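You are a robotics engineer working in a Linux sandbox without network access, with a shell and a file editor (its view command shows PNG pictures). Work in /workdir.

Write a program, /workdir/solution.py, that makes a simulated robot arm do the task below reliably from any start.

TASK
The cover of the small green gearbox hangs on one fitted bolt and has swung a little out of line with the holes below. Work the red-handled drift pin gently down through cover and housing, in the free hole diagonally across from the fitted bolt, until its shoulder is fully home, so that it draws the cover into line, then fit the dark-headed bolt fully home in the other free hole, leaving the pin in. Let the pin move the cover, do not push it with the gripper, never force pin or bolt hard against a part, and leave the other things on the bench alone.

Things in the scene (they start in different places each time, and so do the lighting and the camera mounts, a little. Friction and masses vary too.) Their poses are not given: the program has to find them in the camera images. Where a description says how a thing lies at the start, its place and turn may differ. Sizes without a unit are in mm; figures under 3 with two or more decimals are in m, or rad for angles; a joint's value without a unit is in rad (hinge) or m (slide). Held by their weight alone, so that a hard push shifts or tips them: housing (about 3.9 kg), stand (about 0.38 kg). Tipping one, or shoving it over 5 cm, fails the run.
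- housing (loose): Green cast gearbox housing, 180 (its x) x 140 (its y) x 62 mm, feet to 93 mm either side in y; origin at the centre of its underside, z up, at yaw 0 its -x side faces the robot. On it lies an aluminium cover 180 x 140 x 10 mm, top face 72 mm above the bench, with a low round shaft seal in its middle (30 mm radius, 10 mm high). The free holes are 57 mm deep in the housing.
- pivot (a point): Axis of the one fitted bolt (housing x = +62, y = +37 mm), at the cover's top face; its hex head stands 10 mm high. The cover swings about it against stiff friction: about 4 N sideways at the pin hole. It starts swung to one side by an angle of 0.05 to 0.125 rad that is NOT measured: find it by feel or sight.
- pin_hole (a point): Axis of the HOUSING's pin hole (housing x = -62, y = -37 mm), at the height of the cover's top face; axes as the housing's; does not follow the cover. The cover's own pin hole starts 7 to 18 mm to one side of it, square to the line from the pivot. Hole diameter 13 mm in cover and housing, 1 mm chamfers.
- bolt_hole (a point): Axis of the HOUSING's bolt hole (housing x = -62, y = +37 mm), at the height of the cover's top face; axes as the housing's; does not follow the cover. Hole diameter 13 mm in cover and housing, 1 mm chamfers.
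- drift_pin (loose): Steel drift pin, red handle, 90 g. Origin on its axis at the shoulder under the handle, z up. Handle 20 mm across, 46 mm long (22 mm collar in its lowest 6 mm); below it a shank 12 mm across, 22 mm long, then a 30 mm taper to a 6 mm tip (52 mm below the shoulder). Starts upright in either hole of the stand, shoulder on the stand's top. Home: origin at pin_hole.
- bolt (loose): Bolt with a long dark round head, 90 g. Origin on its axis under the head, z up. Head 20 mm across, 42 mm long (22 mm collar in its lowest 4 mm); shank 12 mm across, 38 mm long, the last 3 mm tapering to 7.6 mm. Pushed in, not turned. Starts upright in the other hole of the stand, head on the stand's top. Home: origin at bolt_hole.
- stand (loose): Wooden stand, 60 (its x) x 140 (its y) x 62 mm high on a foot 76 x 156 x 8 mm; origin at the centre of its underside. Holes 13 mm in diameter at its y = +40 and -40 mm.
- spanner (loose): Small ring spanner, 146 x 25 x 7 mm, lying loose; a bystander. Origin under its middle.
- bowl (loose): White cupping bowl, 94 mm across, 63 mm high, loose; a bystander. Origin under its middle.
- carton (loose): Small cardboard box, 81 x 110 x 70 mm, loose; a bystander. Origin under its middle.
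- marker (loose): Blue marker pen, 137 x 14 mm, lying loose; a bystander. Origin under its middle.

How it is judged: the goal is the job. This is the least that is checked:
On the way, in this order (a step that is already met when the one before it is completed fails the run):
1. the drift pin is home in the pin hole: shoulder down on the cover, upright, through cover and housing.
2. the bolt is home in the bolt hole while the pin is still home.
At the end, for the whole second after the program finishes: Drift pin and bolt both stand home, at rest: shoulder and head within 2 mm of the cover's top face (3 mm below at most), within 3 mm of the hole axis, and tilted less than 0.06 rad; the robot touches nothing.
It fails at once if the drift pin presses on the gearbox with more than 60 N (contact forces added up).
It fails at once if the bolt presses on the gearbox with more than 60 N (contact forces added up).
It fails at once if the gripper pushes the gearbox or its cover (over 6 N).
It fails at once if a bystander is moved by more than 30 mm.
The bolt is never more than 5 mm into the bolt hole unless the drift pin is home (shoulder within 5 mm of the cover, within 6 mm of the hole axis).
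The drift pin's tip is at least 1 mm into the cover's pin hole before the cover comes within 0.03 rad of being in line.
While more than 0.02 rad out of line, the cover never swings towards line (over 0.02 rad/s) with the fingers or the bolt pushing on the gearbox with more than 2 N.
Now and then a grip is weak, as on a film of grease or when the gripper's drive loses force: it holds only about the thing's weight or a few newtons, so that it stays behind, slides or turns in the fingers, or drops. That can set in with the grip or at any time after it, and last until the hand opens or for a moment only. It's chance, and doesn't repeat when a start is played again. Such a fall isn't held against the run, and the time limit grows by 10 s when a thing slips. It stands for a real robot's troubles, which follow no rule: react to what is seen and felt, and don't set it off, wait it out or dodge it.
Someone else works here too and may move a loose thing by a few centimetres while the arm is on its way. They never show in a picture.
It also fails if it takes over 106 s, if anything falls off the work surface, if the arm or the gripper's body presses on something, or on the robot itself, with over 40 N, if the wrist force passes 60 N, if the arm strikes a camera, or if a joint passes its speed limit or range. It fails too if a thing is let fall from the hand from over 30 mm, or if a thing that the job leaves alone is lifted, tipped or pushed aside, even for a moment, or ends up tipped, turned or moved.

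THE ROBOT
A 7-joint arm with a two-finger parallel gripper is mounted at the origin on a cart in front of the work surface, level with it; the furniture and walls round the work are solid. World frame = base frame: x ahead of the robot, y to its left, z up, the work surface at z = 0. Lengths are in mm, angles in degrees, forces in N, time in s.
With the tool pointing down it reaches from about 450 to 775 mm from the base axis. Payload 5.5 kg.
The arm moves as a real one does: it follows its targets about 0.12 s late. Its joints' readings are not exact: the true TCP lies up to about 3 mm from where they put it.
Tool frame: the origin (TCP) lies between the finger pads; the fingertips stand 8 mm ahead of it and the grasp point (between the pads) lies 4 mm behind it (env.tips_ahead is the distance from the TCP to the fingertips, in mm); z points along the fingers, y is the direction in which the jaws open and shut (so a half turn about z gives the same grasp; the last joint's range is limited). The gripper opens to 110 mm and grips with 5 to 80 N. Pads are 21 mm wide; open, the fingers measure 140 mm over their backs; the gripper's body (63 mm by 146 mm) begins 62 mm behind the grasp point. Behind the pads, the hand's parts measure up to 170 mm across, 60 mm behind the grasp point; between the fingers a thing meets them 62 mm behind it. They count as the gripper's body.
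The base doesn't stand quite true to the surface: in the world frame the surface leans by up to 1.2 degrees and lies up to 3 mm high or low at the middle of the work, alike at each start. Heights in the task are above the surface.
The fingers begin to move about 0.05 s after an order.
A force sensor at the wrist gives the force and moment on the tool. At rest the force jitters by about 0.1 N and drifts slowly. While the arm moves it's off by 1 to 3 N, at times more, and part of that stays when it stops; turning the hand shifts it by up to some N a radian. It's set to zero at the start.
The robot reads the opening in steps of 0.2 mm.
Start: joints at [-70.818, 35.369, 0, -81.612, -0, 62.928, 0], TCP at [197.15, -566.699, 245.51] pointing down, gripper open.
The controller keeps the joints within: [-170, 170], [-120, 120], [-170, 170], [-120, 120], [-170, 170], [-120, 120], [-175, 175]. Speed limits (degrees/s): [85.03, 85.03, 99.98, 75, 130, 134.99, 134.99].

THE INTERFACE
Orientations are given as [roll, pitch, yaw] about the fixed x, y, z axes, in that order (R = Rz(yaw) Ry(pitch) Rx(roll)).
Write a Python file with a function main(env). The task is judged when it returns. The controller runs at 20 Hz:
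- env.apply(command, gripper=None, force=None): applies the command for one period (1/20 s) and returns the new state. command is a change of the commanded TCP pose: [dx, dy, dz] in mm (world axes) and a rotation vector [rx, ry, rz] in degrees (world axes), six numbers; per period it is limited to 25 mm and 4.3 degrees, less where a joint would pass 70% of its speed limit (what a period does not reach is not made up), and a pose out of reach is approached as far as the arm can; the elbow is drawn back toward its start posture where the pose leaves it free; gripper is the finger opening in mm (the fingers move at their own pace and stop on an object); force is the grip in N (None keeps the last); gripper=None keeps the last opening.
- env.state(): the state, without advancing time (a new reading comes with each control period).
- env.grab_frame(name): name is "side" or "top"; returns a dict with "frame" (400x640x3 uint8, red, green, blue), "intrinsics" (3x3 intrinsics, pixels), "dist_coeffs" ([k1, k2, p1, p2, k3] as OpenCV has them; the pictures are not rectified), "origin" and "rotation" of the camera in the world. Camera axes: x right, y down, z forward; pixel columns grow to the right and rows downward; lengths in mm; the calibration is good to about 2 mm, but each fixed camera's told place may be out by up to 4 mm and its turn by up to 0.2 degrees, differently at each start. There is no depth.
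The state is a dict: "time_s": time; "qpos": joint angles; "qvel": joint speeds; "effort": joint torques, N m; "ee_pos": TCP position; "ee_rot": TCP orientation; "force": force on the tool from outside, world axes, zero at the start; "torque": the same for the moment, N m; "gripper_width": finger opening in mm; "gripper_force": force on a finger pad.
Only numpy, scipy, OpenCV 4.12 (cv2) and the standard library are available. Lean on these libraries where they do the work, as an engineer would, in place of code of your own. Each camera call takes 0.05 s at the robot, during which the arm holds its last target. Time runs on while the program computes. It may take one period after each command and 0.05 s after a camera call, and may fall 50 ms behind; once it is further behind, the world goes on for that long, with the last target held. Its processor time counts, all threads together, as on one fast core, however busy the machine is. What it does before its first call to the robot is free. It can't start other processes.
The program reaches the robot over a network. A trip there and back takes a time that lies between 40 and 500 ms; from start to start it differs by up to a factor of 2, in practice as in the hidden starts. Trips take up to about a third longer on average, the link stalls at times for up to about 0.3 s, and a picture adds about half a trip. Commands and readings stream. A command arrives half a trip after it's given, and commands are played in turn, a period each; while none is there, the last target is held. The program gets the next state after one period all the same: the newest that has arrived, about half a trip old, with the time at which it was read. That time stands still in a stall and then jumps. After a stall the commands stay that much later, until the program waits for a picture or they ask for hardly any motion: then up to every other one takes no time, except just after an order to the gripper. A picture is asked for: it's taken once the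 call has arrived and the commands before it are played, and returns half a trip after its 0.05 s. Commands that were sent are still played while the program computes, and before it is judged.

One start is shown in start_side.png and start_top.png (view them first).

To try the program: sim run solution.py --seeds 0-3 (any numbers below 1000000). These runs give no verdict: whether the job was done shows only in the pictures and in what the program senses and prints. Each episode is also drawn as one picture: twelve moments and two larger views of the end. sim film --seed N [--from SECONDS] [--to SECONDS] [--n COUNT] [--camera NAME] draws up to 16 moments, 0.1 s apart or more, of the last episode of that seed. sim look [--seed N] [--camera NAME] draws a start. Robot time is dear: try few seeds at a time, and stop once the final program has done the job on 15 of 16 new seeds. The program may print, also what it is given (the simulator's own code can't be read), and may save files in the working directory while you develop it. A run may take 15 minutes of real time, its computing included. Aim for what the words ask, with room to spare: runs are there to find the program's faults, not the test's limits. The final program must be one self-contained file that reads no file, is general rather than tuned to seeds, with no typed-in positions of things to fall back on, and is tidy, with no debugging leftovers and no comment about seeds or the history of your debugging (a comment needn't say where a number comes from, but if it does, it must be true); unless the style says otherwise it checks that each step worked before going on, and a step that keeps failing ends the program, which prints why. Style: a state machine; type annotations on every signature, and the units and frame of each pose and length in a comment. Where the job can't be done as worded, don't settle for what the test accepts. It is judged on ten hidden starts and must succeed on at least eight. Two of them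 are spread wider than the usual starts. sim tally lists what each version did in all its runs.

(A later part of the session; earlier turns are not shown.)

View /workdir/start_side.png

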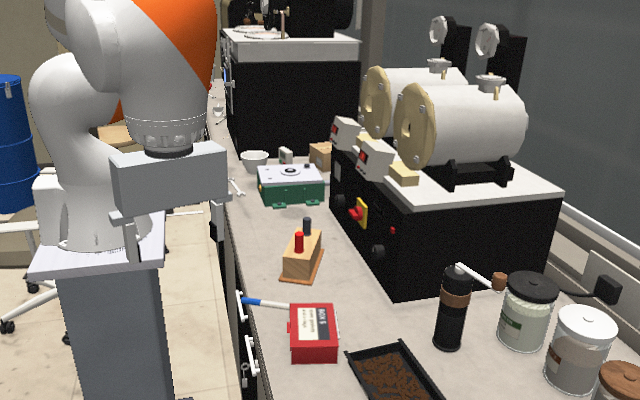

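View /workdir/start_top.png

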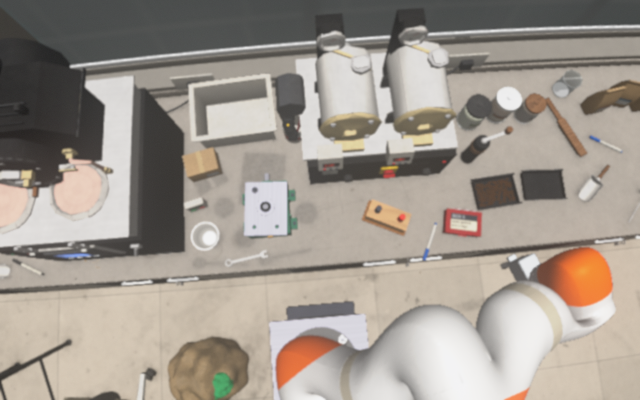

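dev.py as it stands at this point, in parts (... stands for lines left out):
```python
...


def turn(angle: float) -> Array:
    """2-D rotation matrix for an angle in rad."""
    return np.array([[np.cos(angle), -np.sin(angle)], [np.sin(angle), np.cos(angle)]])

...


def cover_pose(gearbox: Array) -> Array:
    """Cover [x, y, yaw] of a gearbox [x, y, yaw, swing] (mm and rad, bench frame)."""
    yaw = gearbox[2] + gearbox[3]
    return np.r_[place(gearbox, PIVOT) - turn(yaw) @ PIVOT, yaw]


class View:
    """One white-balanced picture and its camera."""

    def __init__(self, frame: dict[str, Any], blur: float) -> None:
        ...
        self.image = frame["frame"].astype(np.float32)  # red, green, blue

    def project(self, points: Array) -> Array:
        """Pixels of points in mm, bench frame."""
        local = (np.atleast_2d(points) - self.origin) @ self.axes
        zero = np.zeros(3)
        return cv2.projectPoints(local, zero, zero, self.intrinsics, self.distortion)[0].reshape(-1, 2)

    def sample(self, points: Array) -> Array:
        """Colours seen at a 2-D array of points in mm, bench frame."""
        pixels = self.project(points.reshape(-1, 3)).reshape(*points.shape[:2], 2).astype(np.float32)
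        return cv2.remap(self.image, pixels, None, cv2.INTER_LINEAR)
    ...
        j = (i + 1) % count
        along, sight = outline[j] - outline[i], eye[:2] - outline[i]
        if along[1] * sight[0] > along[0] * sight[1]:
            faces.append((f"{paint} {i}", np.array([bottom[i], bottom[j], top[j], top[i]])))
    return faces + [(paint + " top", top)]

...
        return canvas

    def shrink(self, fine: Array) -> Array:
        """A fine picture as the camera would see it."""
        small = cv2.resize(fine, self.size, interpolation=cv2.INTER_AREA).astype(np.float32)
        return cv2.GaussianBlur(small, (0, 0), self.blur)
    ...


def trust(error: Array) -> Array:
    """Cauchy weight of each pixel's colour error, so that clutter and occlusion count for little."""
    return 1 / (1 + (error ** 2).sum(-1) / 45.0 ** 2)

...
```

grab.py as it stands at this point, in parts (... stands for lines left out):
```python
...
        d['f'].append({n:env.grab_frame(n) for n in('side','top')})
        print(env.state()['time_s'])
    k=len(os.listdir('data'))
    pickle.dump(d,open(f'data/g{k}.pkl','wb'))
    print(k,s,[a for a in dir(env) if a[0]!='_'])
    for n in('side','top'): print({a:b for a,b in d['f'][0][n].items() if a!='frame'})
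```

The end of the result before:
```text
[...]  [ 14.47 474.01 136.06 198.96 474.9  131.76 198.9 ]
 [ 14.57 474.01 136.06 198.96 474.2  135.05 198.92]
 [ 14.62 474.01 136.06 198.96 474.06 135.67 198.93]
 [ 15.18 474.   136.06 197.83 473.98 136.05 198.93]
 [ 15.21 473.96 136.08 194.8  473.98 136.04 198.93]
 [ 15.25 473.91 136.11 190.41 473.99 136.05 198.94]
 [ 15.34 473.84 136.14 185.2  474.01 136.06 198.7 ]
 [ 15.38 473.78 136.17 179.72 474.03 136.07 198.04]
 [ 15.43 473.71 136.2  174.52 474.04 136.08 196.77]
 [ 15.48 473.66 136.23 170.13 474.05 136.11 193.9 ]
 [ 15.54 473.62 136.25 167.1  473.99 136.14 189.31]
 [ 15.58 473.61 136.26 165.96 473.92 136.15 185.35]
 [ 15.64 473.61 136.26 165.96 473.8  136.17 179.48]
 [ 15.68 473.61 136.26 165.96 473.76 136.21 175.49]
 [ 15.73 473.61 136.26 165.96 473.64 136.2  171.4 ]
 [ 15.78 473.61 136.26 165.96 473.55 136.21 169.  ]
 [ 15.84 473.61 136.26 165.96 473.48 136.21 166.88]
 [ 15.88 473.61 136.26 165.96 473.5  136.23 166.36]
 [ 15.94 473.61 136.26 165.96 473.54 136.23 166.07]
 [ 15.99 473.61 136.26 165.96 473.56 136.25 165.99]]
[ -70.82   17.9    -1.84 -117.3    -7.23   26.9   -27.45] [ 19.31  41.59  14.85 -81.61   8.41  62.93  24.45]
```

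```bash
cd /workdir; cat > solution.py <<'E'
"""Draw a gearbox cover into line with a drift pin, then fit a bolt.

The gearbox and the stand are found by drawing their models over the camera pictures. Each piece
(pin, then bolt) is gripped by its head, measured in the hand with the side camera, and fed into
its hole under force control with a light grip, which slides before anything is pressed hard.

Units are mm, rad, N and s unless a comment says otherwise. Poses are in the bench frame: the
world frame, leant and raised so that the bench is its plane z = 0.
"""
from __future__ import annotations

from collections import Counter
from dataclasses import dataclass
from enum import Enum, auto
from typing import Any, Callable

import cv2
import numpy as np
from scipy.spatial.transform import Rotation

Array = np.ndarray
Face = tuple[str, Array]  # name of a paint, and corners (mm, bench frame) of a convex patch
Drawing = tuple[list[Face], Array]  # faces from back to front, and a shift of the whole in px

# ------------------------------------------------------------------------------------ geometry

BENCH_TURN = Rotation.from_rotvec([0.35, 0.7, 0.0], degrees=True)  # bench to world, by touch and sight
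BENCH_ORIGIN = np.array([0.0, 0.0, 7.9])  # mm, world frame

COVER_TOP = 72.0  # mm above the bench
HOUSING_TOP = 62.0  # mm above the bench
STAND_TOP = 62.0  # mm above the bench
PIVOT = np.array([62.0, 37.0])  # mm, housing frame
PIN_HOLE = np.array([-62.0, -37.0])  # mm, housing frame
BOLT_HOLE = np.array([-62.0, 37.0])  # mm, housing frame
STAND_HOLES = np.array([[0.0, 40.0], [0.0, -40.0]])  # mm, stand frame
HEAD_WIDTH = 20.0  # mm, across the pin's handle and the bolt's head
UP = np.array([0.0, 0.0, 1.0])
RING = np.c_[np.cos(np.arange(12) * np.pi / 6), np.sin(np.arange(12) * np.pi / 6)]  # unit circle


@dataclass(frozen=True)
class Piece:
    """The pin or the bolt. Its origin is on its axis at the shoulder."""

    name: str
    colour: tuple[int, int, int]  # of the head, in a balanced picture
    head: float  # mm above the shoulder
    collar: float  # mm above the shoulder
    shank: float  # mm below the shoulder, where the taper begins
    length: float  # mm below the shoulder, the tip
    tip_radius: float  # mm
    stands_from: float  # mm, depth of the tip from which a hole keeps it upright


PIN = Piece("drift pin", (115, 32, 32), 46.0, 6.0, 22.0, 52.0, 3.0, 30.0)
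BOLT = Piece("bolt", (52, 54, 58), 42.0, 4.0, 35.0, 38.0, 3.8, 14.0)


def turn(angle: float) -> Array:
    """2-D rotation matrix for an angle in rad."""
    return np.array([[np.cos(angle), -np.sin(angle)], [np.sin(angle), np.cos(angle)]])


def place(pose: Array, points: Array) -> Array:
    """Points (mm, own frame) of a thing at `pose` [x mm, y mm, yaw rad], in the bench frame."""
    moved = np.array(points, float)
    moved[..., :2] = moved[..., :2] @ turn(pose[2]).T + pose[:2]
    return moved


def cover_pose(gearbox: Array) -> Array:
    """Cover [x, y, yaw] of a gearbox [x, y, yaw, swing] (mm and rad, bench frame)."""
    yaw = gearbox[2] + gearbox[3]
    return np.r_[place(gearbox, PIVOT) - turn(yaw) @ PIVOT, yaw]


def tilted(angle: float) -> Array:
    """Unit vector (bench frame) `angle` rad from upright towards +x."""
    return np.array([np.sin(angle), 0.0, np.cos(angle)])


def rectangle(pose: Array, size: tuple[float, float], centre: tuple[float, float] = (0.0, 0.0)) -> Array:
    """Outline (mm, bench frame) of a rectangle with size and centre in mm in the frame `pose`."""
    return place(pose, np.array([[-1, -1], [1, -1], [1, 1], [-1, 1]]) * size / 2 + centre)


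def block(paint: str, outline: Array, low: float, high: float, eye: Array) -> list[Face]:
    """Faces of an upright block seen from `eye`; outline, heights and eye in mm, bench frame."""
    bottom, top = np.c_[outline, np.full(4, low)], np.c_[outline, np.full(4, high)]
    faces = []
    for i, j in ((0, 1), (1, 2), (2, 3), (3, 0)):
        along, sight = outline[j] - outline[i], eye[:2] - outline[i]
        if along[1] * sight[0] > along[0] * sight[1]:
            faces.append((f"{paint} {i}", np.array([bottom[i], bottom[j], top[j], top[i]])))
    return faces + [(f"{paint} top", top)]


def drum(paint: str, centre: Array, radius: float, low: float, high: float) -> list[Face]:
    """Faces of an upright cylinder; centre, radius and heights in mm, bench frame."""
    bottom, top = (np.c_[centre + radius * RING, np.full(len(RING), z)] for z in (low, high))
    return [(f"{paint} side", np.vstack([bottom, top])), (f"{paint} top", top)]


def piece_faces(piece: Piece, shoulder: Array, axis: Array) -> list[Face]:
    """Faces of a piece with its shoulder at a point (mm, bench frame) and its head along `axis`."""
    across = np.cross(axis, (0.0, 1.0, 0.0) if abs(axis[1]) < 0.7 else (1.0, 0.0, 0.0))
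    across /= np.linalg.norm(across)
    circle = RING @ np.array([across, np.cross(axis, across)])

    def rings(*profile: tuple[float, float]) -> Array:
        """Circles given as (height above the shoulder, radius) in mm."""
        return np.vstack([shoulder + height * axis + radius * circle for height, radius in profile])

    return [("steel", rings((-piece.length, piece.tip_radius), (-piece.shank, 6), (0, 6))),
            ("head", rings((0, 11), (piece.collar, 11))),
            ("head", rings((0, 10), (piece.head, 10)))]


# -------------------------------------------------------------------------------------- vision

PLAN_STEP = 3.0  # mm per cell of a plan
PLAN_X = np.arange(300.0, 830.0, PLAN_STEP)  # mm, bench frame: the arm's reach and a border
PLAN_Y = np.arange(-560.0, 560.0, PLAN_STEP)  # mm, bench frame
BENCH_GREY = 170.0  # pictures are balanced so that the bench has this grey
LENS_BLUR = {"top": 0.85, "side": 0.4}  # px
NO_SHIFT = np.zeros(2)  # px


class View:
    """One white-balanced picture and its camera."""

    def __init__(self, name: str, frame: dict[str, Any], gains: Array | None) -> None:
        self.name = name
        self.intrinsics = np.array(frame["intrinsics"], float)  # px
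        self.distortion = np.array(frame["dist_coeffs"], float)
        self.origin = BENCH_TURN.inv().apply(frame["origin"] - BENCH_ORIGIN)  # mm, bench frame
        self.axes = (BENCH_TURN.inv() * Rotation.from_euler("xyz", frame["rotation"], degrees=True)).as_matrix()
        self.image = frame["frame"].astype(np.float32)  # red, green, blue
        self.gains = self.white_balance() if gains is None else gains
        self.image *= self.gains

    def project(self, points: Array) -> Array:
        """Pixels of points in mm, bench frame."""
        local = (np.atleast_2d(points) - self.origin) @ self.axes
        flat = local[:, :2] / local[:, 2:]
        square = (flat ** 2).sum(1, keepdims=True)
        k1, k2, p1, p2, k3 = self.distortion
        radial = 1 + square * (k1 + square * (k2 + square * k3)) + 2 * flat @ [[p2], [p1]]
        return (flat * radial + square * (p2, p1)) @ self.intrinsics[:2, :2].T + self.intrinsics[:2, 2]

    def sample(self, points: Array) -> Array:
        """Colours seen at a 2-D array of points in mm, bench frame."""
        pixels = self.project(points.reshape(-1, 3)).reshape(*points.shape[:2], 2)
        return cv2.remap(self.image, pixels.astype(np.float32), None, cv2.INTER_LINEAR)

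    def plan(self, height: float) -> Array:
        """The picture laid on a plane `height` mm above the bench; rows PLAN_X, columns PLAN_Y."""
        x, y = np.meshgrid(PLAN_X, PLAN_Y, indexing="ij")
        return self.sample(np.dstack([x, y, np.full_like(x, height)]))

    def white_balance(self) -> Array:
        """Gains that turn the bench grey."""
        x, y = np.meshgrid(np.arange(400.0, 600.0, 10), np.arange(-400.0, 300.0, 10))  # mm, bench frame
        colours = self.sample(np.dstack([x, y, 0 * x])).reshape(-1, 3)
        lit = colours[colours.sum(1) > np.percentile(colours.sum(1), 30)]
        return (BENCH_GREY / np.median(lit, 0)).astype(np.float32)


def trust(error: Array) -> Array:
    """Cauchy weight of each pixel's colour error, so that clutter and occlusion count for little."""
    return 1 / (1 + (error ** 2).sum(-1) / 45.0 ** 2)


def grow(mask: Array, radius: int) -> Array:
    """A mask widened by `radius` px."""
    disc = cv2.getStructuringElement(cv2.MORPH_ELLIPSE, (2 * radius + 1, 2 * radius + 1))
    return cv2.dilate(mask.astype(np.uint8), disc) > 0


class Overlay:
    """Draws a model over a window of one view and compares the two."""

    FINE = 5  # drawn pixels per picture pixel
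    RANGE = 1.5  # balanced colour levels per drawn level

    def __init__(self, view: View, faces: list[Face], foreign: Callable[[Array], Array] | None = None,
                 backdrop: View | None = None, border: int = 9) -> None:
        """`foreign` masks other things in a picture; `backdrop` shows the place without the thing."""
        self.view = view
        pixels = view.project(np.vstack([corners for _, corners in faces])).astype(int)
        self.low = np.maximum(pixels.min(0) - border, 0)  # px
        high = np.minimum(pixels.max(0) + border + 1, view.image.shape[1::-1])  # px
        self.size = tuple(int(n) for n in high - self.low)  # px
        area = np.s_[self.low[1]:high[1], self.low[0]:high[0]]
        self.window = view.image[area]
        self.has_backdrop = backdrop is not None
        self.background = (backdrop or view).image[area]
        self.own = ~foreign(self.background) if foreign else np.ones(self.window.shape[:2], bool)
        self.used = self.own
        self.paints: dict[str, int] = {}
        self.colours = np.zeros((1, 256, 4), np.uint8)

    def number(self, paint: str) -> int:
        return self.paints.setdefault(paint, len(self.paints) + 1)

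    def set_colour(self, paint: str, colour: Array | tuple[int, int, int]) -> None:
        self.colours[0, self.number(paint)] = np.r_[np.clip(np.divide(colour, self.RANGE), 0, 255), 255]

    def labels(self, drawing: Drawing) -> Array:
        """Fine picture of paint numbers."""
        faces, shift = drawing
        pixels = self.view.project(np.vstack([corners for _, corners in faces])) + shift - self.low
        fixed = np.round(((pixels + 0.5) * self.FINE - 0.5) * 16).astype(np.int32)
        canvas = np.zeros((self.size[1] * self.FINE, self.size[0] * self.FINE), np.uint8)
        start = 0
        for paint, corners in faces:
            hull = cv2.convexHull(fixed[start:start + len(corners)])
            cv2.fillConvexPoly(canvas, hull, self.number(paint), shift=4)
            start += len(corners)
        return canvas

    def shrink(self, fine: Array) -> Array:
        """A fine picture as the camera would see it."""
        small = cv2.resize(fine, self.size, interpolation=cv2.INTER_AREA).astype(np.float32)
        return cv2.GaussianBlur(small, (0, 0), LENS_BLUR[self.view.name])

    def learn(self, drawing: Drawing, margin: int) -> None:
        """Estimate the paints and, without a backdrop, the background from `margin` px outside."""
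        labels = self.labels(drawing)
        shares = np.dstack([self.shrink(cv2.compare(labels, n, cv2.CMP_EQ)) for n in self.paints.values()]) / 255
        inside = shares.sum(-1)
        if not self.has_backdrop:
            near = grow(inside > 0.5, margin)
            outside = (~near * (self.own + 1e-4)).astype(np.float32)
            self.background = (cv2.GaussianBlur(self.window * outside[..., None], (0, 0), 2)
                               / (cv2.GaussianBlur(outside, (0, 0), 2)[..., None] + 1e-12))
            self.used = near & self.own
        design = shares[self.used]
        seen = (self.window - self.background * (1 - inside[..., None]))[self.used]
        weight = np.ones((len(seen), 1), np.float32)
        for _ in range(3):
            normal = design.T @ (weight * design) + 0.02 * np.eye(design.shape[1])
            colours = np.linalg.solve(normal, design.T @ (weight * seen) + 0.02 * 128)
            weight = trust(design @ colours - seen)[:, None]
        for paint, colour in zip(self.paints, colours):
            self.set_colour(paint, colour)

    def error(self, drawing: Drawing, soften: float = 0.0) -> Array:
        """Drawn minus seen colour of each pixel in use, blurred by `soften` px."""
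        drawn = self.shrink(cv2.LUT(cv2.merge([self.labels(drawing)] * 4), self.colours))
        error = self.RANGE * drawn[..., :3] + self.background * (1 - drawn[..., 3:] / 255) - self.window
        error[~self.used] = 0
        return (cv2.GaussianBlur(error, (0, 0), soften) if soften else error)[self.used]

    def misfit(self, drawing: Drawing) -> float:
        """Roughly, the number of pixels that the drawing does not explain."""
        return float((1 - trust(self.error(drawing))).sum())


def fit(draw: Callable[[Array, View], Drawing], start: Array, steps: Array, overlays: list[Overlay],
        rounds: tuple[float, ...] = (2, 2, 1.5, 1, 1, 0, 0, 0)) -> tuple[Array, float]:
    """Robust Gauss-Newton fit of a drawing's parameters; also gives the share of pixels left unexplained.

    `steps` are changes that move the drawing about half a pixel, `rounds` the blurs in px.
    """
    params = np.array(start, float)
    for soften in rounds:
        normal, gradient = 50 * np.eye(len(params)), np.zeros(len(params))
        for overlay in overlays:
            def error(change: Array) -> Array:
                return overlay.error(draw(params + change, overlay.view), soften)

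            overlay.learn(draw(params, overlay.view), 3 if soften else 2)
            now = error(0 * steps)
            slopes = np.stack([(error(step) - error(-step)).ravel() / 2 for step in np.diag(steps)], 1)
            weight = np.repeat(trust(now), 3)
            normal += slopes.T @ (slopes * weight[:, None])
            gradient += slopes.T @ (now.ravel() * weight)
        params -= steps * np.clip(1.4 * np.linalg.solve(normal, gradient), -4, 4)
    return params, max(o.misfit(draw(params, o.view)) / max(o.used.sum(), 1) for o in overlays)


def template_grid(half: int) -> Array:
    """Offsets (mm, bench axes) of the cells of a square template."""
    steps = np.arange(-half, half + 1) * PLAN_STEP
    return np.dstack(np.meshgrid(steps, steps, indexing="ij"))


def best_match(plan: Array, shape: Array) -> tuple[float, Array]:
    """Correlation and place (mm, bench frame) of the best match of a square mask in a plan."""
    ripple = 6 * (np.indices(plan.shape).sum(0) % 2)  # keeps blank areas from correlating
    template = cv2.GaussianBlur(shape.astype(np.float32), (0, 0), 1.1)
    scores = cv2.matchTemplate((plan + ripple).astype(np.float32), template, cv2.TM_CCOEFF_NORMED)
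    _, score, _, (column, row) = cv2.minMaxLoc(scores)
    return score, np.array([PLAN_X[row + len(shape) // 2], PLAN_Y[column + len(shape) // 2]])


def is_red(colours: Array) -> Array:
    return (colours[..., 0] > 1.8 * colours[..., 1]) & (colours[..., 0] > 80)


class Fixture:
    """A thing with holes, placed by the top camera."""

    name: str
    top: float  # mm above the bench, of the face with the holes
    steps: Array  # changes of the pose (mm and rad) that move its picture about half a pixel

    def __init__(self) -> None:
        self.pose = np.zeros(len(self.steps))  # [x, y, yaw, ...] in mm and rad, bench frame
        self.shift = np.zeros(2)  # px, how far the side camera disagrees with the top one here

    def faces(self, pose: Array, eye: Array) -> list[Face]:
        """The model at `pose` seen from `eye` (mm and rad, bench frame), back to front."""
        raise NotImplementedError

    def foreign(self, window: Array) -> Array:
        """Mask of the pixels that can't belong to this thing."""
        raise NotImplementedError

    def spot(self, top: View) -> tuple[float, Array]:
        """Correlation and rough pose (mm and rad, bench frame) from a search of the whole bench."""
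        raise NotImplementedError

    def mouth(self, piece: Piece) -> Array:
        """Centre (mm, bench frame) of the opening of the piece's hole."""
        raise NotImplementedError

    def locate(self, top: View, side: View | None = None) -> bool:
        """Find the thing; with a side view, also learn the cameras' disagreement."""
        score, rough = self.spot(top)
        if score < 0.55:
            return False
        count = len(rough)

        def draw(params: Array, view: View) -> Drawing:
            return self.faces(params[:count], view.origin), params[count:] if view is side else NO_SHIFT

        overlays = [Overlay(view, self.faces(rough, view.origin), self.foreign) for view in (top, side) if view]
        extra = 2 if side else 0
        params, misfit = fit(draw, np.r_[rough, np.zeros(extra)], np.r_[self.steps, [0.4] * extra], overlays)
        print(f"DBG locate {self.name} {score:.2f} {params.round(3)} {misfit:.3f}")
        if misfit > 0.2:
            return False
        self.pose = params[:count]
        if side:
            self.shift = params[count:]
        return True

    def has_moved(self, side: View) -> bool:
        """Whether the side camera no longer shows the thing where it was found."""
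        faces = self.faces(self.pose, side.origin)
        shift, misfit = fit(lambda params, _: (faces, params), self.shift, np.full(2, 0.4),
                            [Overlay(side, faces, self.foreign)], (2, 2, 1, 0, 0))
        print(f"DBG moved? {self.name} {(shift - self.shift).round(2)} {misfit:.3f}")
        return bool(np.linalg.norm(shift - self.shift) > 0.9 or misfit > 0.25)

    def side_offset(self, side: View) -> float:
        """How many mm further along x the side camera sees the thing than the top one does."""
        centre = np.r_[self.pose[:2], self.top]
        return self.shift[0] / np.diff(side.project(np.array([centre, centre + (1, 0, 0)]))[:, 0])[0]


class Gearbox(Fixture):
    """Pose: the housing's [x, y, yaw] and the cover's swing."""

    name = "gearbox"
    top = COVER_TOP
    steps = np.array([1.2, 1.2, 0.015, 0.015])

    def faces(self, pose: Array, eye: Array) -> list[Face]:
        cover = cover_pose(pose)
        near = np.sign((turn(-pose[2]) @ (eye[:2] - pose[:2]))[1])

        def feet(side: float) -> list[Face]:
            return [face for x in (-50, 50)
                    for face in block("green", rectangle(pose, (36, 23), (x, side * 81.5)), 0, 8, eye)
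                    + drum("stud", place(pose, (x, side * 82)), 6, 8, 12)]

        faces = feet(-near) + block("green", rectangle(pose, (180, 140)), 0, HOUSING_TOP, eye) + feet(near)
        faces += block("cover", rectangle(cover, (180, 140)), HOUSING_TOP, COVER_TOP, eye)
        for hole in (PIN_HOLE, BOLT_HOLE):
            faces += drum("hole", place(cover, hole), 5.5, COVER_TOP, COVER_TOP)[1:]
        faces += drum("pivot", place(cover, PIVOT), 8, COVER_TOP, COVER_TOP + 10)
        for paint, radius, low, high in (("boss", 30, 0, 6), ("seal", 16.5, 6, 9), ("shaft", 9, 9, 10)):
            faces += drum(paint, cover[:2], radius, COVER_TOP + low, COVER_TOP + high)
        return faces

    def foreign(self, window: Array) -> Array:
        dark = (window.max(-1) < 75) & (window[..., 1] - window[..., 0] < 12)
        black = cv2.morphologyEx(dark.astype(np.uint8), cv2.MORPH_OPEN, np.ones((4, 4)))
        return grow(black, 2) | grow(window[..., 0] - window[..., 2] > 35, 1)

    def spot(self, top: View) -> tuple[float, Array]:
        """The dark ring of the seal gives the place, the pivot's head and the two holes the turn."""
        radius = np.linalg.norm(template_grid(14), axis=-1)
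        score, centre = best_match(top.plan(COVER_TOP + 9).mean(-1), (radius < 9) | (radius > 16.5))
        yaws = np.radians(np.arange(-180, 180))
        marks = np.array([np.r_[PIVOT, COVER_TOP + 8], np.r_[PIN_HOLE, COVER_TOP], np.r_[BOLT_HOLE, COVER_TOP]])
        points = np.vstack([marks] + [marks + np.r_[15 * way, 0] for way in RING[::3]])
        grey = top.sample(np.array([place(np.r_[centre, yaw], points) for yaw in yaws])).mean(-1).reshape(-1, 5, 3)
        contrast = np.clip(np.median(grey[:, 1:], 1) - grey[:, 0], 0, 60)
        return score, np.r_[centre, yaws[contrast.sum(1).argmax()], 0.0]

    def mouth(self, piece: Piece) -> Array:
        return np.r_[place(cover_pose(self.pose), PIN_HOLE if piece is PIN else BOLT_HOLE), self.top]

    def draw_into_line(self) -> None:
        """Note that the cover has been swung over the housing's holes."""
        self.pose[3] = 0.0


class Stand(Fixture):
    """Pose: [x, y, yaw]."""

    name = "stand"
    top = STAND_TOP
    steps = np.array([1.2, 1.2, 0.015])

    def __init__(self) -> None:
        super().__init__()
        self.holes = {PIN: STAND_HOLES[0], BOLT: STAND_HOLES[1]}  # mm, stand frame
        self.holding = {PIN, BOLT}

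    def faces(self, pose: Array, eye: Array) -> list[Face]:
        faces = block("foot", rectangle(pose, (76, 156)), 0, 8, eye)
        faces += block("wood", rectangle(pose, (60, 140)), 8, STAND_TOP, eye)
        centres = {piece: place(pose, self.holes[piece]) for piece in self.holding}
        for piece in sorted(centres, key=lambda p: -np.linalg.norm(centres[p] - eye[:2])):
            faces += drum(piece.name, centres[piece], 10, STAND_TOP, STAND_TOP + 44)
        return faces

    def foreign(self, window: Array) -> Array:
        return grow(window[..., 1] - window[..., 0] > 15, 1)

    def spot(self, top: View) -> tuple[float, Array]:
        """Matches the yellow top face, at the half turn of yaws nearest the last known one."""
        plan = top.plan(STAND_TOP)
        yellow = np.clip(plan[..., 1] - plan[..., 2], 0, 40)
        matches = []
        for yaw in self.pose[2] + np.radians(np.arange(-90, 90, 6)):
            local = np.abs(template_grid(30) @ turn(yaw))
            wood = (local < (30, 70)).all(-1) & (np.linalg.norm(local - STAND_HOLES[0], axis=-1) > 10)
            score, centre = best_match(yellow, wood)
            matches.append((score, np.r_[centre, yaw]))
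        return max(matches, key=lambda match: match[0])

    def mouth(self, piece: Piece) -> Array:
        return np.r_[place(self.pose, self.holes[piece]), self.top]

    def shows(self, piece: Piece, top: View) -> bool:
        """Whether the piece's head stands over its hole."""
        colour = top.sample((self.mouth(piece) + (piece.head - 6) * UP).reshape(1, 1, 3))[0, 0]
        print("DBG shows", piece.name, colour.round())
        return bool(is_red(colour) if piece is PIN else colour[0] < 130 and colour[0] - colour[2] < 25)

    def sort_holes(self, top: View) -> bool:
        """Tell which hole has the pin and which the bolt."""
        if not self.shows(PIN, top):
            self.holes = {PIN: self.holes[BOLT], BOLT: self.holes[PIN]}
        return self.shows(PIN, top) and self.shows(BOLT, top)


STEEL = (120, 120, 120)  # colour of a shank in a balanced picture
FINGER = (100, 100, 100)  # colour of a finger in a balanced picture


def measure_held(piece: Piece, side: View, backdrop: View, shift: Array, tcp: Array,
                 lean: float) -> tuple[Array, float] | None:
    """Tip (mm, bench frame) and tilt (rad towards +x) of the piece between the pads, if it is seen.

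    `tcp` (mm, bench frame) and `lean` (rad) place the hand, `shift` (px) corrects the camera.
    """
    back, across = tilted(-lean), tilted(np.pi / 2 - lean)
    finger = np.array([tcp + a * back + b * across + (0, c, 0)
                       for a in (-8, 60) for b in (-10.5, 10.5) for c in (-10, -25)])

    def shoulder(params: Array) -> Array:
        """For [mm the piece lies off the pads' middle, mm it has slid up, rad of tilt]."""
        return tcp + params[0] * tilted(np.pi / 2 + params[2]) + (params[1] - GRIP_HEIGHT) * tilted(params[2])

    def draw(params: Array, _: View) -> Drawing:
        return piece_faces(piece, shoulder(params), tilted(params[2])) + [("finger", finger)], shift

    reach = [("", tcp + np.array([[-60, 0, -GRIP_HEIGHT - piece.length - 25], [60, 0, 15]]))]
    overlay = Overlay(side, reach, backdrop=backdrop, border=2)
    for paint, colour in (("steel", STEEL), ("head", piece.colour), ("finger", FINGER)):
        overlay.set_colour(paint, colour)
    guesses = [np.array([off, slide, tilt]) for off in (-4, 0, 4) for slide in (-18, -9, 0, 8)
               for tilt in (-0.6, -0.45, -0.3, -0.2, -0.1, 0, 0.1, 0.2, 0.3, 0.45, 0.6)]
    start = min(guesses, key=lambda guess: overlay.misfit(draw(guess, side)))
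    params, _ = fit(draw, start, np.array([1.0, 1.5, 0.02]), [overlay], (1, 1, 0, 0, 0))
    explained = overlay.misfit(([("finger", finger)], shift)) - overlay.misfit(draw(params, side))
    print(f"DBG held {start} {params.round(3)} explained {explained:.0f}")
    if explained < 10:
        return None
    return shoulder(params) - piece.length * tilted(params[2]), float(params[2])


def measure_standing(piece: Piece, side: View, backdrop: View, shift: Array, mouth: Array) -> float | None:
    """How many mm the shoulder stands above the hole at `mouth` (mm, bench frame), if it is seen there."""
    def draw(params: Array, _: View) -> Drawing:
        """For [mm along x, mm above the hole]."""
        shoulder = mouth + (params[0], 0, params[1])
        shank = drum("steel", shoulder[:2], 6, mouth[2], max(shoulder[2], mouth[2]))[:1]
        return shank + piece_faces(piece, shoulder, UP)[1:] + drum("cap", shoulder[:2], 10, 0, shoulder[2] + piece.head)[1:], shift

    overlay = Overlay(side, draw(np.array([0, 30]), side)[0], lambda window: grow(is_red(window), 1), backdrop, 4)
    for paint, colour in (("steel", STEEL), ("head", piece.colour), ("cap", np.multiply(piece.colour, 1.6))):
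        overlay.set_colour(paint, colour)
    guesses = [np.array([off, proud]) for off in (-2.0, 0.0, 2.0) for proud in range(0, 33, 3)]
    start = min(guesses, key=lambda guess: overlay.misfit(draw(guess, side)))
    params, _ = fit(draw, start, np.array([1.0, 1.2]), [overlay], (0, 0, 0))
    explained = overlay.misfit((draw(params, side)[0], shift + 1000)) - overlay.misfit(draw(params, side))
    print(f"DBG standing {start} {params.round(2)} explained {explained:.0f}")
    return float(params[1]) if explained > 8 else None


# ----------------------------------------------------------------------------------------- arm

PERIOD = 0.05  # s
DELAY = 0.4  # s, about from an order to the reading that shows it done
WRIST_LENGTH = 275.5  # mm from the TCP to the centre of the wrist
WRIST_NEAREST = 416.0  # mm from the base axis: the elbow's range keeps the wrist outside this
WRIST_FARTHEST_X = 490.0  # mm, bench frame: further out the wrist comes near the machine on the bench
GRIP_HEIGHT = 24.0  # mm from a piece's shoulder up to the TCP
OPENING = 44.0  # mm between the pads, to pass over a head
LIGHT_GRIP = 14.0  # N, lets a piece slide well before it presses too hard
FIRM_GRIP = 45.0  # N, keeps the pin from turning while it drags the cover


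def hand_turn(lean: float) -> Rotation:
    """The hand pointing down with its jaws along y and its wrist leant `lean` rad towards the base."""
    return Rotation.from_euler("xyz", [np.pi, lean, np.pi])


def choose_lean(start: Array, end: Array) -> float:
    """Lean (rad) that keeps the wrist off the machine and within reach between two points (mm, bench frame)."""
    path = np.linspace(start, end, 9)
    room = (path[:, 0] - np.sqrt(np.maximum(WRIST_NEAREST ** 2 - path[:, 1] ** 2, 0))).min()
    setback = min(room, max(path[:, 0].max() - WRIST_FARTHEST_X, room - 25), 70)  # mm
    return float(np.arcsin(setback / WRIST_LENGTH))


class Arm:
    """The robot, in the bench frame."""

    def __init__(self, env: Any) -> None:
        self.env = env
        self.gains: dict[str, Array] = {}
        self.zero = np.zeros(6)  # N and N m, the wrist sensor's reading without contact
        self.read(env.state())
        self.goal, self.goal_turn = self.position, self.turn  # commanded TCP pose: mm, bench frame

    def read(self, state: dict[str, Any]) -> None:
        to_bench = BENCH_TURN.inv()
        self.time = state["time_s"]
        self.position = to_bench.apply(state["ee_pos"] - BENCH_ORIGIN)  # mm, bench frame
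        self.turn = to_bench * Rotation.from_euler("xyz", state["ee_rot"], degrees=True)
        self.wrench = to_bench.apply([state["force"], state["torque"]]).ravel() - self.zero  # N, N m
        self.force = self.wrench[:3]  # N, bench axes
        self.width = state["gripper_width"]  # mm
        self.pad_force = state["gripper_force"]  # N
        self.at_rest = np.abs(state["qvel"]).max() < 0.4  # degrees/s

    def look(self, name: str) -> View:
        view = View(name, self.env.grab_frame(name), self.gains.get(name))
        self.gains[name] = view.gains
        return view

    def step(self, goal: Array | None = None, goal_turn: Rotation | None = None,
             width: float | None = None, grip: float | None = None) -> None:
        """One period towards a TCP pose (mm, bench frame), an opening (mm) and a grip (N)."""
        goal = self.goal if goal is None else goal
        goal_turn = self.goal_turn if goal_turn is None else goal_turn
        change = BENCH_TURN.apply([goal - self.goal, (goal_turn * self.goal_turn.inv()).as_rotvec(degrees=True)])
        self.goal, self.goal_turn = goal, goal_turn
        self.read(self.env.apply(change.ravel(), gripper=width, force=grip))

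    def wait(self, done: Callable[[], bool], seconds: float) -> bool:
        """Hold still until `done`, for at most `seconds`."""
        for _ in range(round(seconds / PERIOD)):
            if done():
                return True
            self.step()
        return done()

    def feel(self, periods: int) -> Array:
        """Mean force (N) and moment (N m) in bench axes while holding still."""
        total = np.zeros(6)
        for _ in range(periods):
            self.step()
            total += self.wrench
        return total / periods

    def tare(self) -> None:
        self.zero = self.zero + self.feel(4)
        self.step()

    def glide(self, goal: Array, goal_turn: Rotation | None = None, speed: float = 300.0,
              stop: Callable[[], bool] | None = None) -> bool:
        """Send a smooth straight move to a pose (mm, bench frame; mm/s at most); False if `stop` cut it short."""
        start, start_turn = self.goal, self.goal_turn
        swing = ((start_turn if goal_turn is None else goal_turn) * start_turn.inv()).as_rotvec()  # rad
        distance = np.linalg.norm(goal - start)
        seconds = max(1.5 * distance / speed, np.sqrt(6 * distance / 1200), 1.5 * np.linalg.norm(swing))
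        for share in np.linspace(0, 1, int(seconds / PERIOD) + 2)[1:]:
            eased = share * share * (3 - 2 * share)
            self.step(start + eased * (goal - start), Rotation.from_rotvec(eased * swing) * start_turn)
            if stop and stop():
                return False
        return True

    def arrived(self) -> bool:
        return bool(np.linalg.norm(self.goal - self.position) < 0.35
                    and (self.goal_turn * self.turn.inv()).magnitude() < 0.004)

    def move(self, goal: Array, goal_turn: Rotation | None = None, speed: float = 300.0) -> bool:
        """Go to a pose (mm, bench frame) in free space, making up what the controller left out."""
        goal_turn = self.goal_turn if goal_turn is None else goal_turn
        for _ in range(3):
            self.glide(goal, goal_turn, speed)
            sent = self.time
            self.wait(lambda: self.arrived() or (self.at_rest and self.time > sent + 1.2), 3.0)
            if self.arrived():
                return True
            self.goal, self.goal_turn = self.position, self.turn
        return False

    def open(self) -> bool:
        self.step(width=OPENING)
        return self.wait(lambda: self.width > OPENING - 4, 2.0)

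    def holds_head(self) -> bool:
        return abs(self.width - HEAD_WIDTH) < 4

    def give_way(self) -> Array:
        """This period's sideways step (mm, bench axes) along the sideways force."""
        push = np.linalg.norm(self.force[:2])
        speed = np.clip(0.25 * (push - 1.2), 0, 2.5)  # mm/s
        return np.r_[self.force[:2] / max(push, 1e-9) * speed * PERIOD, 0]

    def lower(self, height: float, speed: float, limit: float) -> bool:
        """Lower the TCP to `height` (mm, bench frame) at `speed` mm/s, giving way sideways.

        Stops short and returns False at `limit` N of resistance or if the piece shifts in the pads.
        """
        width = self.width
        for _ in range(int((abs(self.goal[2] - height) / speed * 3 + 2) / PERIOD)):
            if self.force[2] > limit or abs(self.width - width) > 1.2:
                break
            if self.position[2] < height + 0.3 + 0.1 * speed:
                return True
            load = max(self.force[2] / limit, np.linalg.norm(self.force[:2]) / 12)
            pace = speed * np.clip(1.3 - 1.2 * load, 0.2, 1)
            lowest = max(height, self.position[2] - 0.4 - speed * DELAY)  # bounds the overshoot in a stall
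            drop = np.clip(self.goal[2] - lowest, 0, pace * PERIOD)
            self.step(self.goal + self.give_way() - drop * UP)
        self.step(np.r_[self.goal[:2], max(self.goal[2], self.position[2])])
        return False

    def ease(self, lift: float) -> None:
        """Rise by `lift` mm and let the sideways force die down."""
        self.step(self.goal + lift * UP)
        for _ in range(8):
            self.step(self.goal + self.give_way())


# --------------------------------------------------------------------------------------- the job

CARRY_HEIGHT = 135.0  # mm above the bench, of a carried tip: well over the heads in the stand
SHOW_HEIGHT = 170.0  # mm above the bench, of a tip shown to the side camera clear of the clutter
CLEAR_HEIGHT = 165.0  # mm above the bench, of the TCP of the empty hand on its way
HOVER = 4.0  # mm from a tip down to the mouth of its hole
DRAG_DEPTH = 7.0  # mm, of the pin's tip in the cover while it swings it
SEAT_TOLERANCE = 3.0  # mm, between the expected and the felt depth of a seated piece
SEAT_FORCE = 10.0  # N
TRIES = 6  # entries of one state for one piece before the job is given up
# mm, bench axes: where to try for a hole, relative to where it is expected
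SEARCH = np.array([[0, 0], [0, 4.5], [0, -4.5], [4.5, 0], [-4.5, 0], [4.5, 5], [-4.5, -5], [4.5, -5], [-4.5, 5],
                   [0, 9], [0, -9]])


class State(Enum):
    SURVEY = auto()
    REACH = auto()
    GRASP = auto()
    LIFT = auto()
    CARRY = auto()
    ENTER = auto()
    DRAW = auto()
    SEAT = auto()
    RELEASE = auto()
    VERIFY = auto()
    PUT_BACK = auto()
    FIND = auto()
    DONE = auto()


class JobFailed(Exception):
    """The job can't go on, for the reason given."""


class Job:
    """The state machine. Each state's method does one step, checks it, and names the next state."""

    def __init__(self, env: Any) -> None:
        self.arm = Arm(env)
        self.gearbox, self.stand = Gearbox(), Stand()
        self.piece = PIN
        self.source: Fixture = self.stand  # where the piece is to be gripped
        self.target: Fixture = self.gearbox  # where it is to be put in
        self.proud = 0.0  # mm, of the piece's shoulder above its hole before it is gripped
        self.lean = 0.0  # rad, of the wrist towards the base
        self.y_error = 0.0  # mm, the arm's y minus the top camera's y of the same point
        self.hold = np.zeros(3)  # mm, bench axes: from the tip, as the cameras place it, to the TCP
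        self.grip_sound = True  # no slip has been seen or felt since the piece was gripped
        self.seated = False  # the shoulder was felt to come down on the target
        self.empty_scene: View | None = None  # side view with the arm away from the work
        self.empty_hole: View | None = None  # side view of the target before the piece goes in
        self.entries: Counter[tuple[Piece, State]] = Counter()

    def run(self) -> None:
        state = State.SURVEY
        while state is not State.DONE:
            self.entries[self.piece, state] += 1
            if self.entries[self.piece, state] > TRIES:
                raise JobFailed(f"step {state.name} keeps failing for the {self.piece.name}")
            print(f"{self.arm.time:5.1f} s  {self.piece.name}: {state.name}")
            state = getattr(self, state.name.lower())()

    # Helpers

    def go(self, goal: Array, goal_turn: Rotation | None = None, speed: float = 300.0) -> None:
        """Move the TCP to a pose (mm, bench frame) in free space."""
        if not self.arm.move(goal, goal_turn, speed):
            raise JobFailed(f"the arm can't reach {goal.round()} mm")

    def rise_to(self, height: float, speed: float = 300.0) -> None:
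        """Send the TCP straight up to `height` (mm, bench frame) unless it is above that."""
        if self.arm.goal[2] < height:
            self.arm.glide(np.r_[self.arm.goal[:2], height], speed=speed)

    def travel_height(self) -> float:
        """Height (mm, bench frame) at which the TCP can cross the bench."""
        return CARRY_HEIGHT + self.hold[2] if self.arm.holds_head() else CLEAR_HEIGHT

    def depth(self) -> float:
        """How many mm the tip is below the mouth of the target's hole, unless it has slipped."""
        return self.target.top + self.hold[2] - self.arm.position[2]

    def feed(self, depth: float, speed: float, limit: float) -> bool:
        """Lower the tip to `depth` mm at `speed` mm/s; False if it is stopped by `limit` N or slips."""
        return self.arm.lower(self.target.top + self.hold[2] - depth, speed, limit)

    def slipped(self) -> bool:
        """Whether the pads are no longer on the head: it has slid to the collar, or out."""
        if abs(self.arm.width - HEAD_WIDTH + 0.3) > 1.1:
            self.grip_sound = False
            return True
        return False

    def look_again(self, fixture: Fixture) -> None:
        """Step aside from under the top camera and find a fixture anew."""
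        print(f"         looking for the {fixture.name} again")
        self.rise_to(self.travel_height())
        aside = -290.0 if fixture is self.gearbox else 290.0  # mm along y
        for extra in (1.0, 1.3):
            y = fixture.pose[1] + extra * aside
            self.go(np.array([440 + WRIST_LENGTH * np.sin(self.lean), y, self.arm.goal[2]]))
            if fixture.locate(self.arm.look("top")):
                return
        raise JobFailed(f"the {fixture.name} can't be found")

    # States

    def survey(self) -> State:
        """Find the gearbox and the stand, and which piece is which."""
        top, side = self.arm.look("top"), self.arm.look("side")
        self.empty_scene = side
        found = self.gearbox.locate(top, side) and self.stand.locate(top, side) and self.stand.sort_holes(top)
        return State.REACH if found else State.SURVEY

    def grip_point(self) -> Array:
        """TCP position (mm, bench frame) for gripping the piece where it stands."""
        x_error = self.source.side_offset(self.empty_scene) / 2  # the two cameras are trusted alike
        return self.source.mouth(self.piece) + (x_error, self.y_error, self.proud + GRIP_HEIGHT)

    def reach(self) -> State:
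        """Bring the open hand just above the piece and check that it is still there."""
        self.arm.step(width=OPENING, grip=LIGHT_GRIP)
        self.lean = choose_lean(self.source.mouth(self.piece), self.gearbox.mouth(self.piece))
        above = self.grip_point() + (self.piece.head - GRIP_HEIGHT + 17) * UP
        if np.linalg.norm(above[:2] - self.arm.goal[:2]) > 10:
            self.rise_to(CLEAR_HEIGHT)
            self.arm.glide(np.r_[above[:2], max(CLEAR_HEIGHT, above[2])], hand_turn(self.lean))
        self.go(above, hand_turn(self.lean))
        if self.source.has_moved(self.arm.look("side")):
            self.look_again(self.source)
            return State.REACH
        return State.GRASP

    def grasp(self) -> State:
        """Lower the hand round the head, centre it by the first pad's touch, and close."""
        arm = self.arm
        above = arm.goal
        arm.tare()
        landed = not arm.lower(self.grip_point()[2], 30.0, 4.0)
        arm.wait(arm.arrived, 1.0)
        if landed or self.source.has_moved(arm.look("side")):
            arm.glide(above)
            self.look_again(self.source)
            return State.REACH
        arm.tare()
        width = OPENING - 6
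        while arm.pad_force < 0.05 and width > HEAD_WIDTH - 4:
            width = max(width - 0.55, arm.width - 6)
            arm.step(width=width)
        off_centre = max(arm.width - HEAD_WIDTH, 0) / 2  # mm
        if off_centre > 0.7:
            wrench = arm.feel(5)
            side = np.sign(wrench[1] + wrench[3] / 0.15)  # the pads are about 0.15 m below the sensor
            print("DBG touch", round(off_centre, 2), wrench.round(2))
            arm.glide(arm.goal + (0, side * off_centre, 0))
            self.y_error += side * off_centre
        arm.glide(arm.goal, speed=1)
        while arm.pad_force < LIGHT_GRIP / 2 and width > 0:
            width -= 0.8
            arm.step(width=max(width, 0))
        arm.step(width=0)
        print("DBG closed", arm.feel(3).round(2), arm.width, arm.pad_force, "yerr", round(self.y_error, 2))
        if not arm.holds_head():
            return State.FIND
        self.grip_sound = True
        self.hold = arm.goal - self.source.mouth(self.piece) + (self.piece.length - self.proud) * UP
        self.target = self.gearbox
        return State.LIFT if self.source is self.stand else State.SEAT

    def lift(self) -> State:
        """Draw the piece straight up out of the stand."""
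        self.arm.glide(self.arm.goal + (self.piece.length + 8) * UP, speed=90.0)
        self.rise_to(CARRY_HEIGHT + self.hold[2])
        if not self.arm.holds_head():
            return State.FIND
        self.stand.holding.discard(self.piece)
        return State.CARRY

    def carry(self) -> State:
        """Take the piece over the target, measure how it sits in the hand, and bring its tip to the hole."""
        arm = self.arm
        mouth = self.target.mouth(self.piece)
        show = np.r_[mouth[:2], SHOW_HEIGHT] + self.hold
        if not arm.glide(show, stop=lambda: not arm.holds_head()):
            return State.FIND
        self.go(show)
        self.empty_hole = arm.look("side")
        if not arm.holds_head():
            return State.FIND
        tcp = arm.goal - (0, self.y_error, 0)
        seen = measure_held(self.piece, self.empty_hole, self.empty_scene, self.target.shift,
                            tcp + (self.target.side_offset(self.empty_scene) * -0.5, 0, 0), self.lean)
        if seen is None:
            raise JobFailed(f"the {self.piece.name} can't be made out in the hand")
        tip, tilt = seen
        hold = arm.goal - tip
        print("DBG hold", self.hold.round(2), hold.round(2), round(tilt, 3))
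        if abs(hold[2] - self.hold[2]) > 4 or abs(tilt) > 0.07:
            print("         it has slipped in the fingers")
            self.grip_sound, self.hold = False, hold
            if self.target is self.gearbox:
                return State.PUT_BACK
            if abs(tilt) > 0.03:
                self.lean += tilt
                self.hold = Rotation.from_euler("y", -tilt).apply(hold)
                self.go(show, hand_turn(self.lean))
        else:
            self.hold[:2] = hold[:2]
        self.go(mouth + self.hold + (HOVER + 6) * UP, speed=150.0)
        if self.target.has_moved(arm.look("side")):
            self.look_again(self.target)
            return State.CARRY
        return State.ENTER

    def enter(self) -> State:
        """Feel for the mouth of the hole and put the tip in."""
        arm = self.arm
        hover = self.target.mouth(self.piece) + self.hold + HOVER * UP
        for offset in SEARCH:
            self.go(hover + np.r_[offset, 0])
            arm.tare()
            entered = self.feed(DRAG_DEPTH, 4.5, 4.0)
            print("DBG enter", offset, entered, round(self.depth(), 2), arm.force.round(1))
            if self.slipped():
                return State.PUT_BACK
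            if entered or self.depth() > 3.5:
                self.hold[:2] = arm.goal[:2] - self.target.mouth(self.piece)[:2]
                return State.DRAW if self.piece is PIN and self.target is self.gearbox else State.SEAT
            self.go(np.r_[arm.goal[:2], hover[2]])
            if self.target.has_moved(arm.look("side")):
                break
        self.look_again(self.target)
        return State.CARRY

    def drag(self, goal: Array) -> None:
        """Swing the cover with the pin's tip until the TCP is over `goal` (mm, bench frame)."""
        arm = self.arm
        arm.step(grip=FIRM_GRIP)
        radial = turn(self.gearbox.pose[2]) @ (PIN_HOLE - PIVOT)
        radial = np.r_[radial / np.linalg.norm(radial), 0]
        way = np.r_[goal[:2] - arm.goal[:2], 0]
        count = int(np.linalg.norm(way) / (8.0 * PERIOD)) + 1  # at 8 mm/s
        for period in range(count + 7):
            if np.linalg.norm(arm.force) > 14:
                break
            arm.step(arm.goal + way / count * (period < count) + radial * (arm.give_way() @ radial))
        print("DBG drag", way.round(1), arm.force.round(1))
        arm.step(grip=LIGHT_GRIP)

    def draw(self) -> State:
        """Bring the tip, and the cover with it, over the housing's hole and put it in."""
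        start = self.gearbox.mouth(PIN)
        self.gearbox.draw_into_line()
        way = self.gearbox.mouth(PIN) - start
        along = way / max(np.linalg.norm(way), 1e-9)
        centre = self.arm.goal + way
        step = COVER_TOP - HOUSING_TOP
        for reach, aside in ((0, 0), (4, 0), (-4, 0), (0, 3), (0, -3), (8, 0)):  # mm
            self.drag(centre + reach * along + aside * np.cross(UP, along))
            entered = self.feed(step + 5, 4.5, 6.0)
            print("DBG draw", reach, aside, entered, round(self.depth(), 2), self.arm.force.round(1))
            if self.slipped():
                break
            if entered or self.depth() > step + 3:
                return State.SEAT
            self.arm.glide(self.arm.goal + (self.depth() - DRAG_DEPTH) * UP)
        return State.PUT_BACK

    def seat(self) -> State:
        """Work the piece down until its shoulder is felt to land."""
        arm, length = self.arm, self.piece.length
        self.seated = False
        step = COVER_TOP - HOUSING_TOP
        for _ in range(5):
            free = (self.feed(step + 4, 4.5, 12.0) and self.feed(length - SEAT_TOLERANCE, 9.0, 14.0)
                    and self.feed(length + SEAT_TOLERANCE + 1, 2.5, SEAT_FORCE))
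            print("DBG seat", free, round(self.depth(), 2), arm.force.round(1), arm.width)
            if free or self.slipped():
                break
            if self.depth() > length - SEAT_TOLERANCE + 1:
                self.seated = True
                break
            arm.ease(1.2)
        slid = 12.0 if self.slipped() else 0.0  # mm, about from the pads to the far side of the collar
        return State.RELEASE if self.depth() - slid > self.piece.stands_from else State.PUT_BACK

    def release(self) -> State:
        """Take the load off, open, and rise clear of the head."""
        arm = self.arm
        arm.ease(0.3)
        if self.seated:
            self.y_error = arm.goal[1] - self.target.mouth(self.piece)[1]
            print("DBG seated at", (arm.goal - self.target.mouth(self.piece)).round(2), arm.force.round(1))
        if not arm.open():
            return State.RELEASE
        self.go(np.r_[arm.goal[:2], self.target.top + GRIP_HEIGHT + 80], speed=150.0)
        return State.VERIFY

    def verify(self) -> State:
        """Check by sight that the piece stands home; if it stands proud, take it again."""
        self.source = self.target
        if self.target is self.stand:
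            self.stand.holding.add(self.piece)
            self.proud = 0.0
            return State.REACH
        proud = measure_standing(self.piece, self.arm.look("side"), self.empty_hole, self.gearbox.shift,
                                 self.gearbox.mouth(self.piece))
        if proud is None:
            return State.FIND
        if proud > 3.0 or not self.seated:
            self.proud = max(proud, 0.0)
            return State.REACH
        if self.piece is BOLT:
            return State.DONE
        self.piece, self.source, self.proud = BOLT, self.stand, 0.0
        return State.REACH

    def put_back(self) -> State:
        """Set out to stand the piece in the stand again, for a fresh grip."""
        self.rise_to(CARRY_HEIGHT + self.hold[2], speed=90.0)
        if not self.arm.holds_head():
            return State.FIND
        self.target = self.stand
        return State.CARRY

    def find(self) -> State:
        """The hand has lost the piece: see where it is."""
        self.arm.open()
        self.look_again(self.stand)
        if self.stand.shows(self.piece, self.arm.look("top")):
            self.stand.holding.add(self.piece)
            self.source, self.proud = self.stand, 0.0
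            return State.REACH
        raise JobFailed(f"the {self.piece.name} is lost")


def main(env: Any) -> None:
    try:
        Job(env).run()
        print("Done: the pin and the bolt are home.")
    except JobFailed as reason:
        print(f"Stopped: {reason}.")
E
cat > run.sh <<'E'
#!/bin/bash
cat solution.py harness.py > dev.py; sim run dev.py --seeds $1
E
chmod +x run.sh
cat > off.py <<'E'
import pickle,time,numpy as np,io,contextlib
from solution import *
np.set_printoptions(suppress=True,linewidth=170)
for k in range(10):
    d=pickle.load(open(f'data/g{k}.pkl','rb'))['f'];top,side=View('top',d[0]['top'],None),View('side',d[0]['side'],None)
    top2,side2=View('top',d[1]['top'],None),View('side',d[1]['side'],None)
    print('--',k)
    g,s=Gearbox(),Stand();t=time.time();print(g.locate(top,side),s.locate(top,side),s.sort_holes(top),time.time()-t)
    for f in(g,s):
        p=f.pose.copy();f.has_moved(side2);miss=[]
        with contextlib.redirect_stdout(io.StringIO()):
            for r in(10,16,25,40):
                for a in np.arange(0,6.28,.785):
                    f.pose=p.copy();f.pose[:2]+=r*np.array([np.cos(a),np.sin(a)])
                    if not f.has_moved(side2): miss.append((r,round(a,1)))
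        print('missed',miss);f.pose=p;f.locate(top2)
E
OMP_NUM_THREADS=1 python3 off.py | grep -v shows
```

```text
-- 0
DBG locate gearbox 0.96 [568.914 207.895   0.105  -0.089  -1.37    0.847] 0.075
DBG locate stand 0.87 [471.467 -94.365   0.015  -1.318   0.727] 0.078
True True True 0.6875109672546387
DBG moved? gearbox [0.02 0.01] 0.073
missed []
DBG locate gearbox 0.96 [569.017 207.807   0.107  -0.092] 0.047
DBG moved? stand [-0.    0.01] 0.078
missed []
DBG locate stand 0.88 [471.348 -94.503   0.019] 0.038
-- 1
DBG locate gearbox 0.94 [615.923 105.025   0.264  -0.096   2.59    1.484] 0.093
DBG locate stand 0.89 [ 480.112 -113.565    0.275    3.002    1.677] 0.070
True True True 0.7361664772033691
DBG moved? gearbox [0.02 0.  ] 0.092
missed []
DBG locate gearbox 0.94 [615.976 104.964   0.265  -0.097] 0.045
DBG moved? stand [0.01 0.  ] 0.071
missed []
DBG locate stand 0.90 [ 480.129 -113.565    0.276] 0.026
-- 2
DBG locate gearbox 0.98 [559.141 196.705   0.043  -0.108   0.694   1.273] 0.080
DBG locate stand 0.87 [ 503.61  -257.846   -0.155    0.481    0.832] 0.096
True True True 0.659435510635376
DBG moved? gearbox [-0.02  0.  ] 0.079
missed []
DBG locate gearbox 0.98 [559.282 196.624   0.046  -0.113] 0.042
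DBG moved? stand [-0.   -0.01] 0.096
missed []
DBG locate stand 0.87 [ 503.707 -258.008   -0.145] 0.032
-- 3
DBG locate gearbox 0.98 [520.52  198.726  -0.252  -0.071  -1.454  -0.696] 0.081
DBG locate stand 0.85 [ 476.996 -234.523    0.146   -1.152   -0.582] 0.079
True True True 0.805487871170044
DBG moved? gearbox [-0.    0.01] 0.081
missed []
DBG locate gearbox 0.98 [520.598 198.465  -0.25   -0.075] 0.046
DBG moved? stand [-0.01  0.  ] 0.079
missed []
DBG locate stand 0.85 [ 477.246 -234.972    0.152] 0.026
-- 4
DBG locate gearbox 0.98 [512.065 161.345   0.115  -0.114  -0.704  -0.348] 0.087
DBG locate stand 0.87 [ 466.389 -242.654   -0.532    0.166    0.012] 0.101
True True True 0.7421152591705322
DBG moved? gearbox [-0.  0.] 0.086
missed []
DBG locate gearbox 0.98 [512.148 161.276   0.115  -0.117] 0.041
DBG moved? stand [-0.   -0.02] 0.100
missed []
DBG locate stand 0.87 [ 466.517 -242.603   -0.538] 0.040
-- 5
DBG locate gearbox 0.97 [552.817 110.929   0.008  -0.071   1.181   1.427] 0.077
DBG locate stand 0.88 [ 447.875 -245.521    0.634    2.434    2.297] 0.067
True True True 0.7899439334869385
DBG moved? gearbox [ 0. -0.] 0.078
missed []
DBG locate gearbox 0.97 [552.956 110.888   0.007  -0.073] 0.048
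DBG moved? stand [-0. -0.] 0.067
missed []
DBG locate stand 0.88 [ 447.892 -245.389    0.629] 0.053
-- 6
DBG locate gearbox 0.96 [602.545 156.037  -0.005  -0.1    -0.403  -0.073] 0.092
DBG locate stand 0.88 [ 462.755 -215.324   -0.41    -0.632   -0.116] 0.075
True True True 0.7101225852966309
DBG moved? gearbox [ 0.01 -0.01] 0.089
missed []
DBG locate gearbox 0.96 [602.548 156.027  -0.005  -0.102] 0.047
DBG moved? stand [0. 0.] 0.074
missed []
DBG locate stand 0.88 [ 462.804 -215.318   -0.411] 0.034
-- 7
DBG locate gearbox 0.96 [596.799 136.584   0.078  -0.106   1.624  -0.985] 0.083
DBG locate stand 0.89 [ 490.068 -105.154    0.547    1.409   -1.153] 0.073
True True True 0.721747875213623
DBG moved? gearbox [0.   0.01] 0.083
missed []
DBG locate gearbox 0.96 [596.97  136.403   0.082  -0.111] 0.036
DBG moved? stand [-0.   -0.01] 0.074
missed []
DBG locate stand 0.89 [ 490.2   -105.446    0.552] 0.026
-- 8
DBG locate gearbox 0.98 [530.971 178.668   0.164  -0.046   0.528   0.237] 0.073
DBG locate stand 0.75 [ 537.45  -226.386   -0.018    0.814    0.124] 0.111
True True True 0.7519786357879639
DBG moved? gearbox [0.03 0.  ] 0.073
missed []
DBG locate gearbox 0.98 [531.142 178.429   0.168  -0.052] 0.042
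DBG moved? stand [ 0.01 -0.01] 0.112
missed []
DBG locate stand 0.77 [ 537.509 -226.408   -0.016] 0.050
-- 9
DBG locate gearbox 0.95 [602.178 170.239   0.164  -0.069  -2.962   0.664] 0.072
DBG locate stand 0.88 [ 478.98  -110.081   -0.491   -2.972    0.781] 0.070
True True True 0.680645227432251
DBG moved? gearbox [ 0.   -0.01] 0.072
missed []
DBG locate gearbox 0.95 [602.211 170.226   0.164  -0.07 ] 0.040
DBG moved? stand [0. 0.] 0.069
missed []
DBG locate stand 0.89 [ 479.153 -109.942   -0.496] 0.027
```

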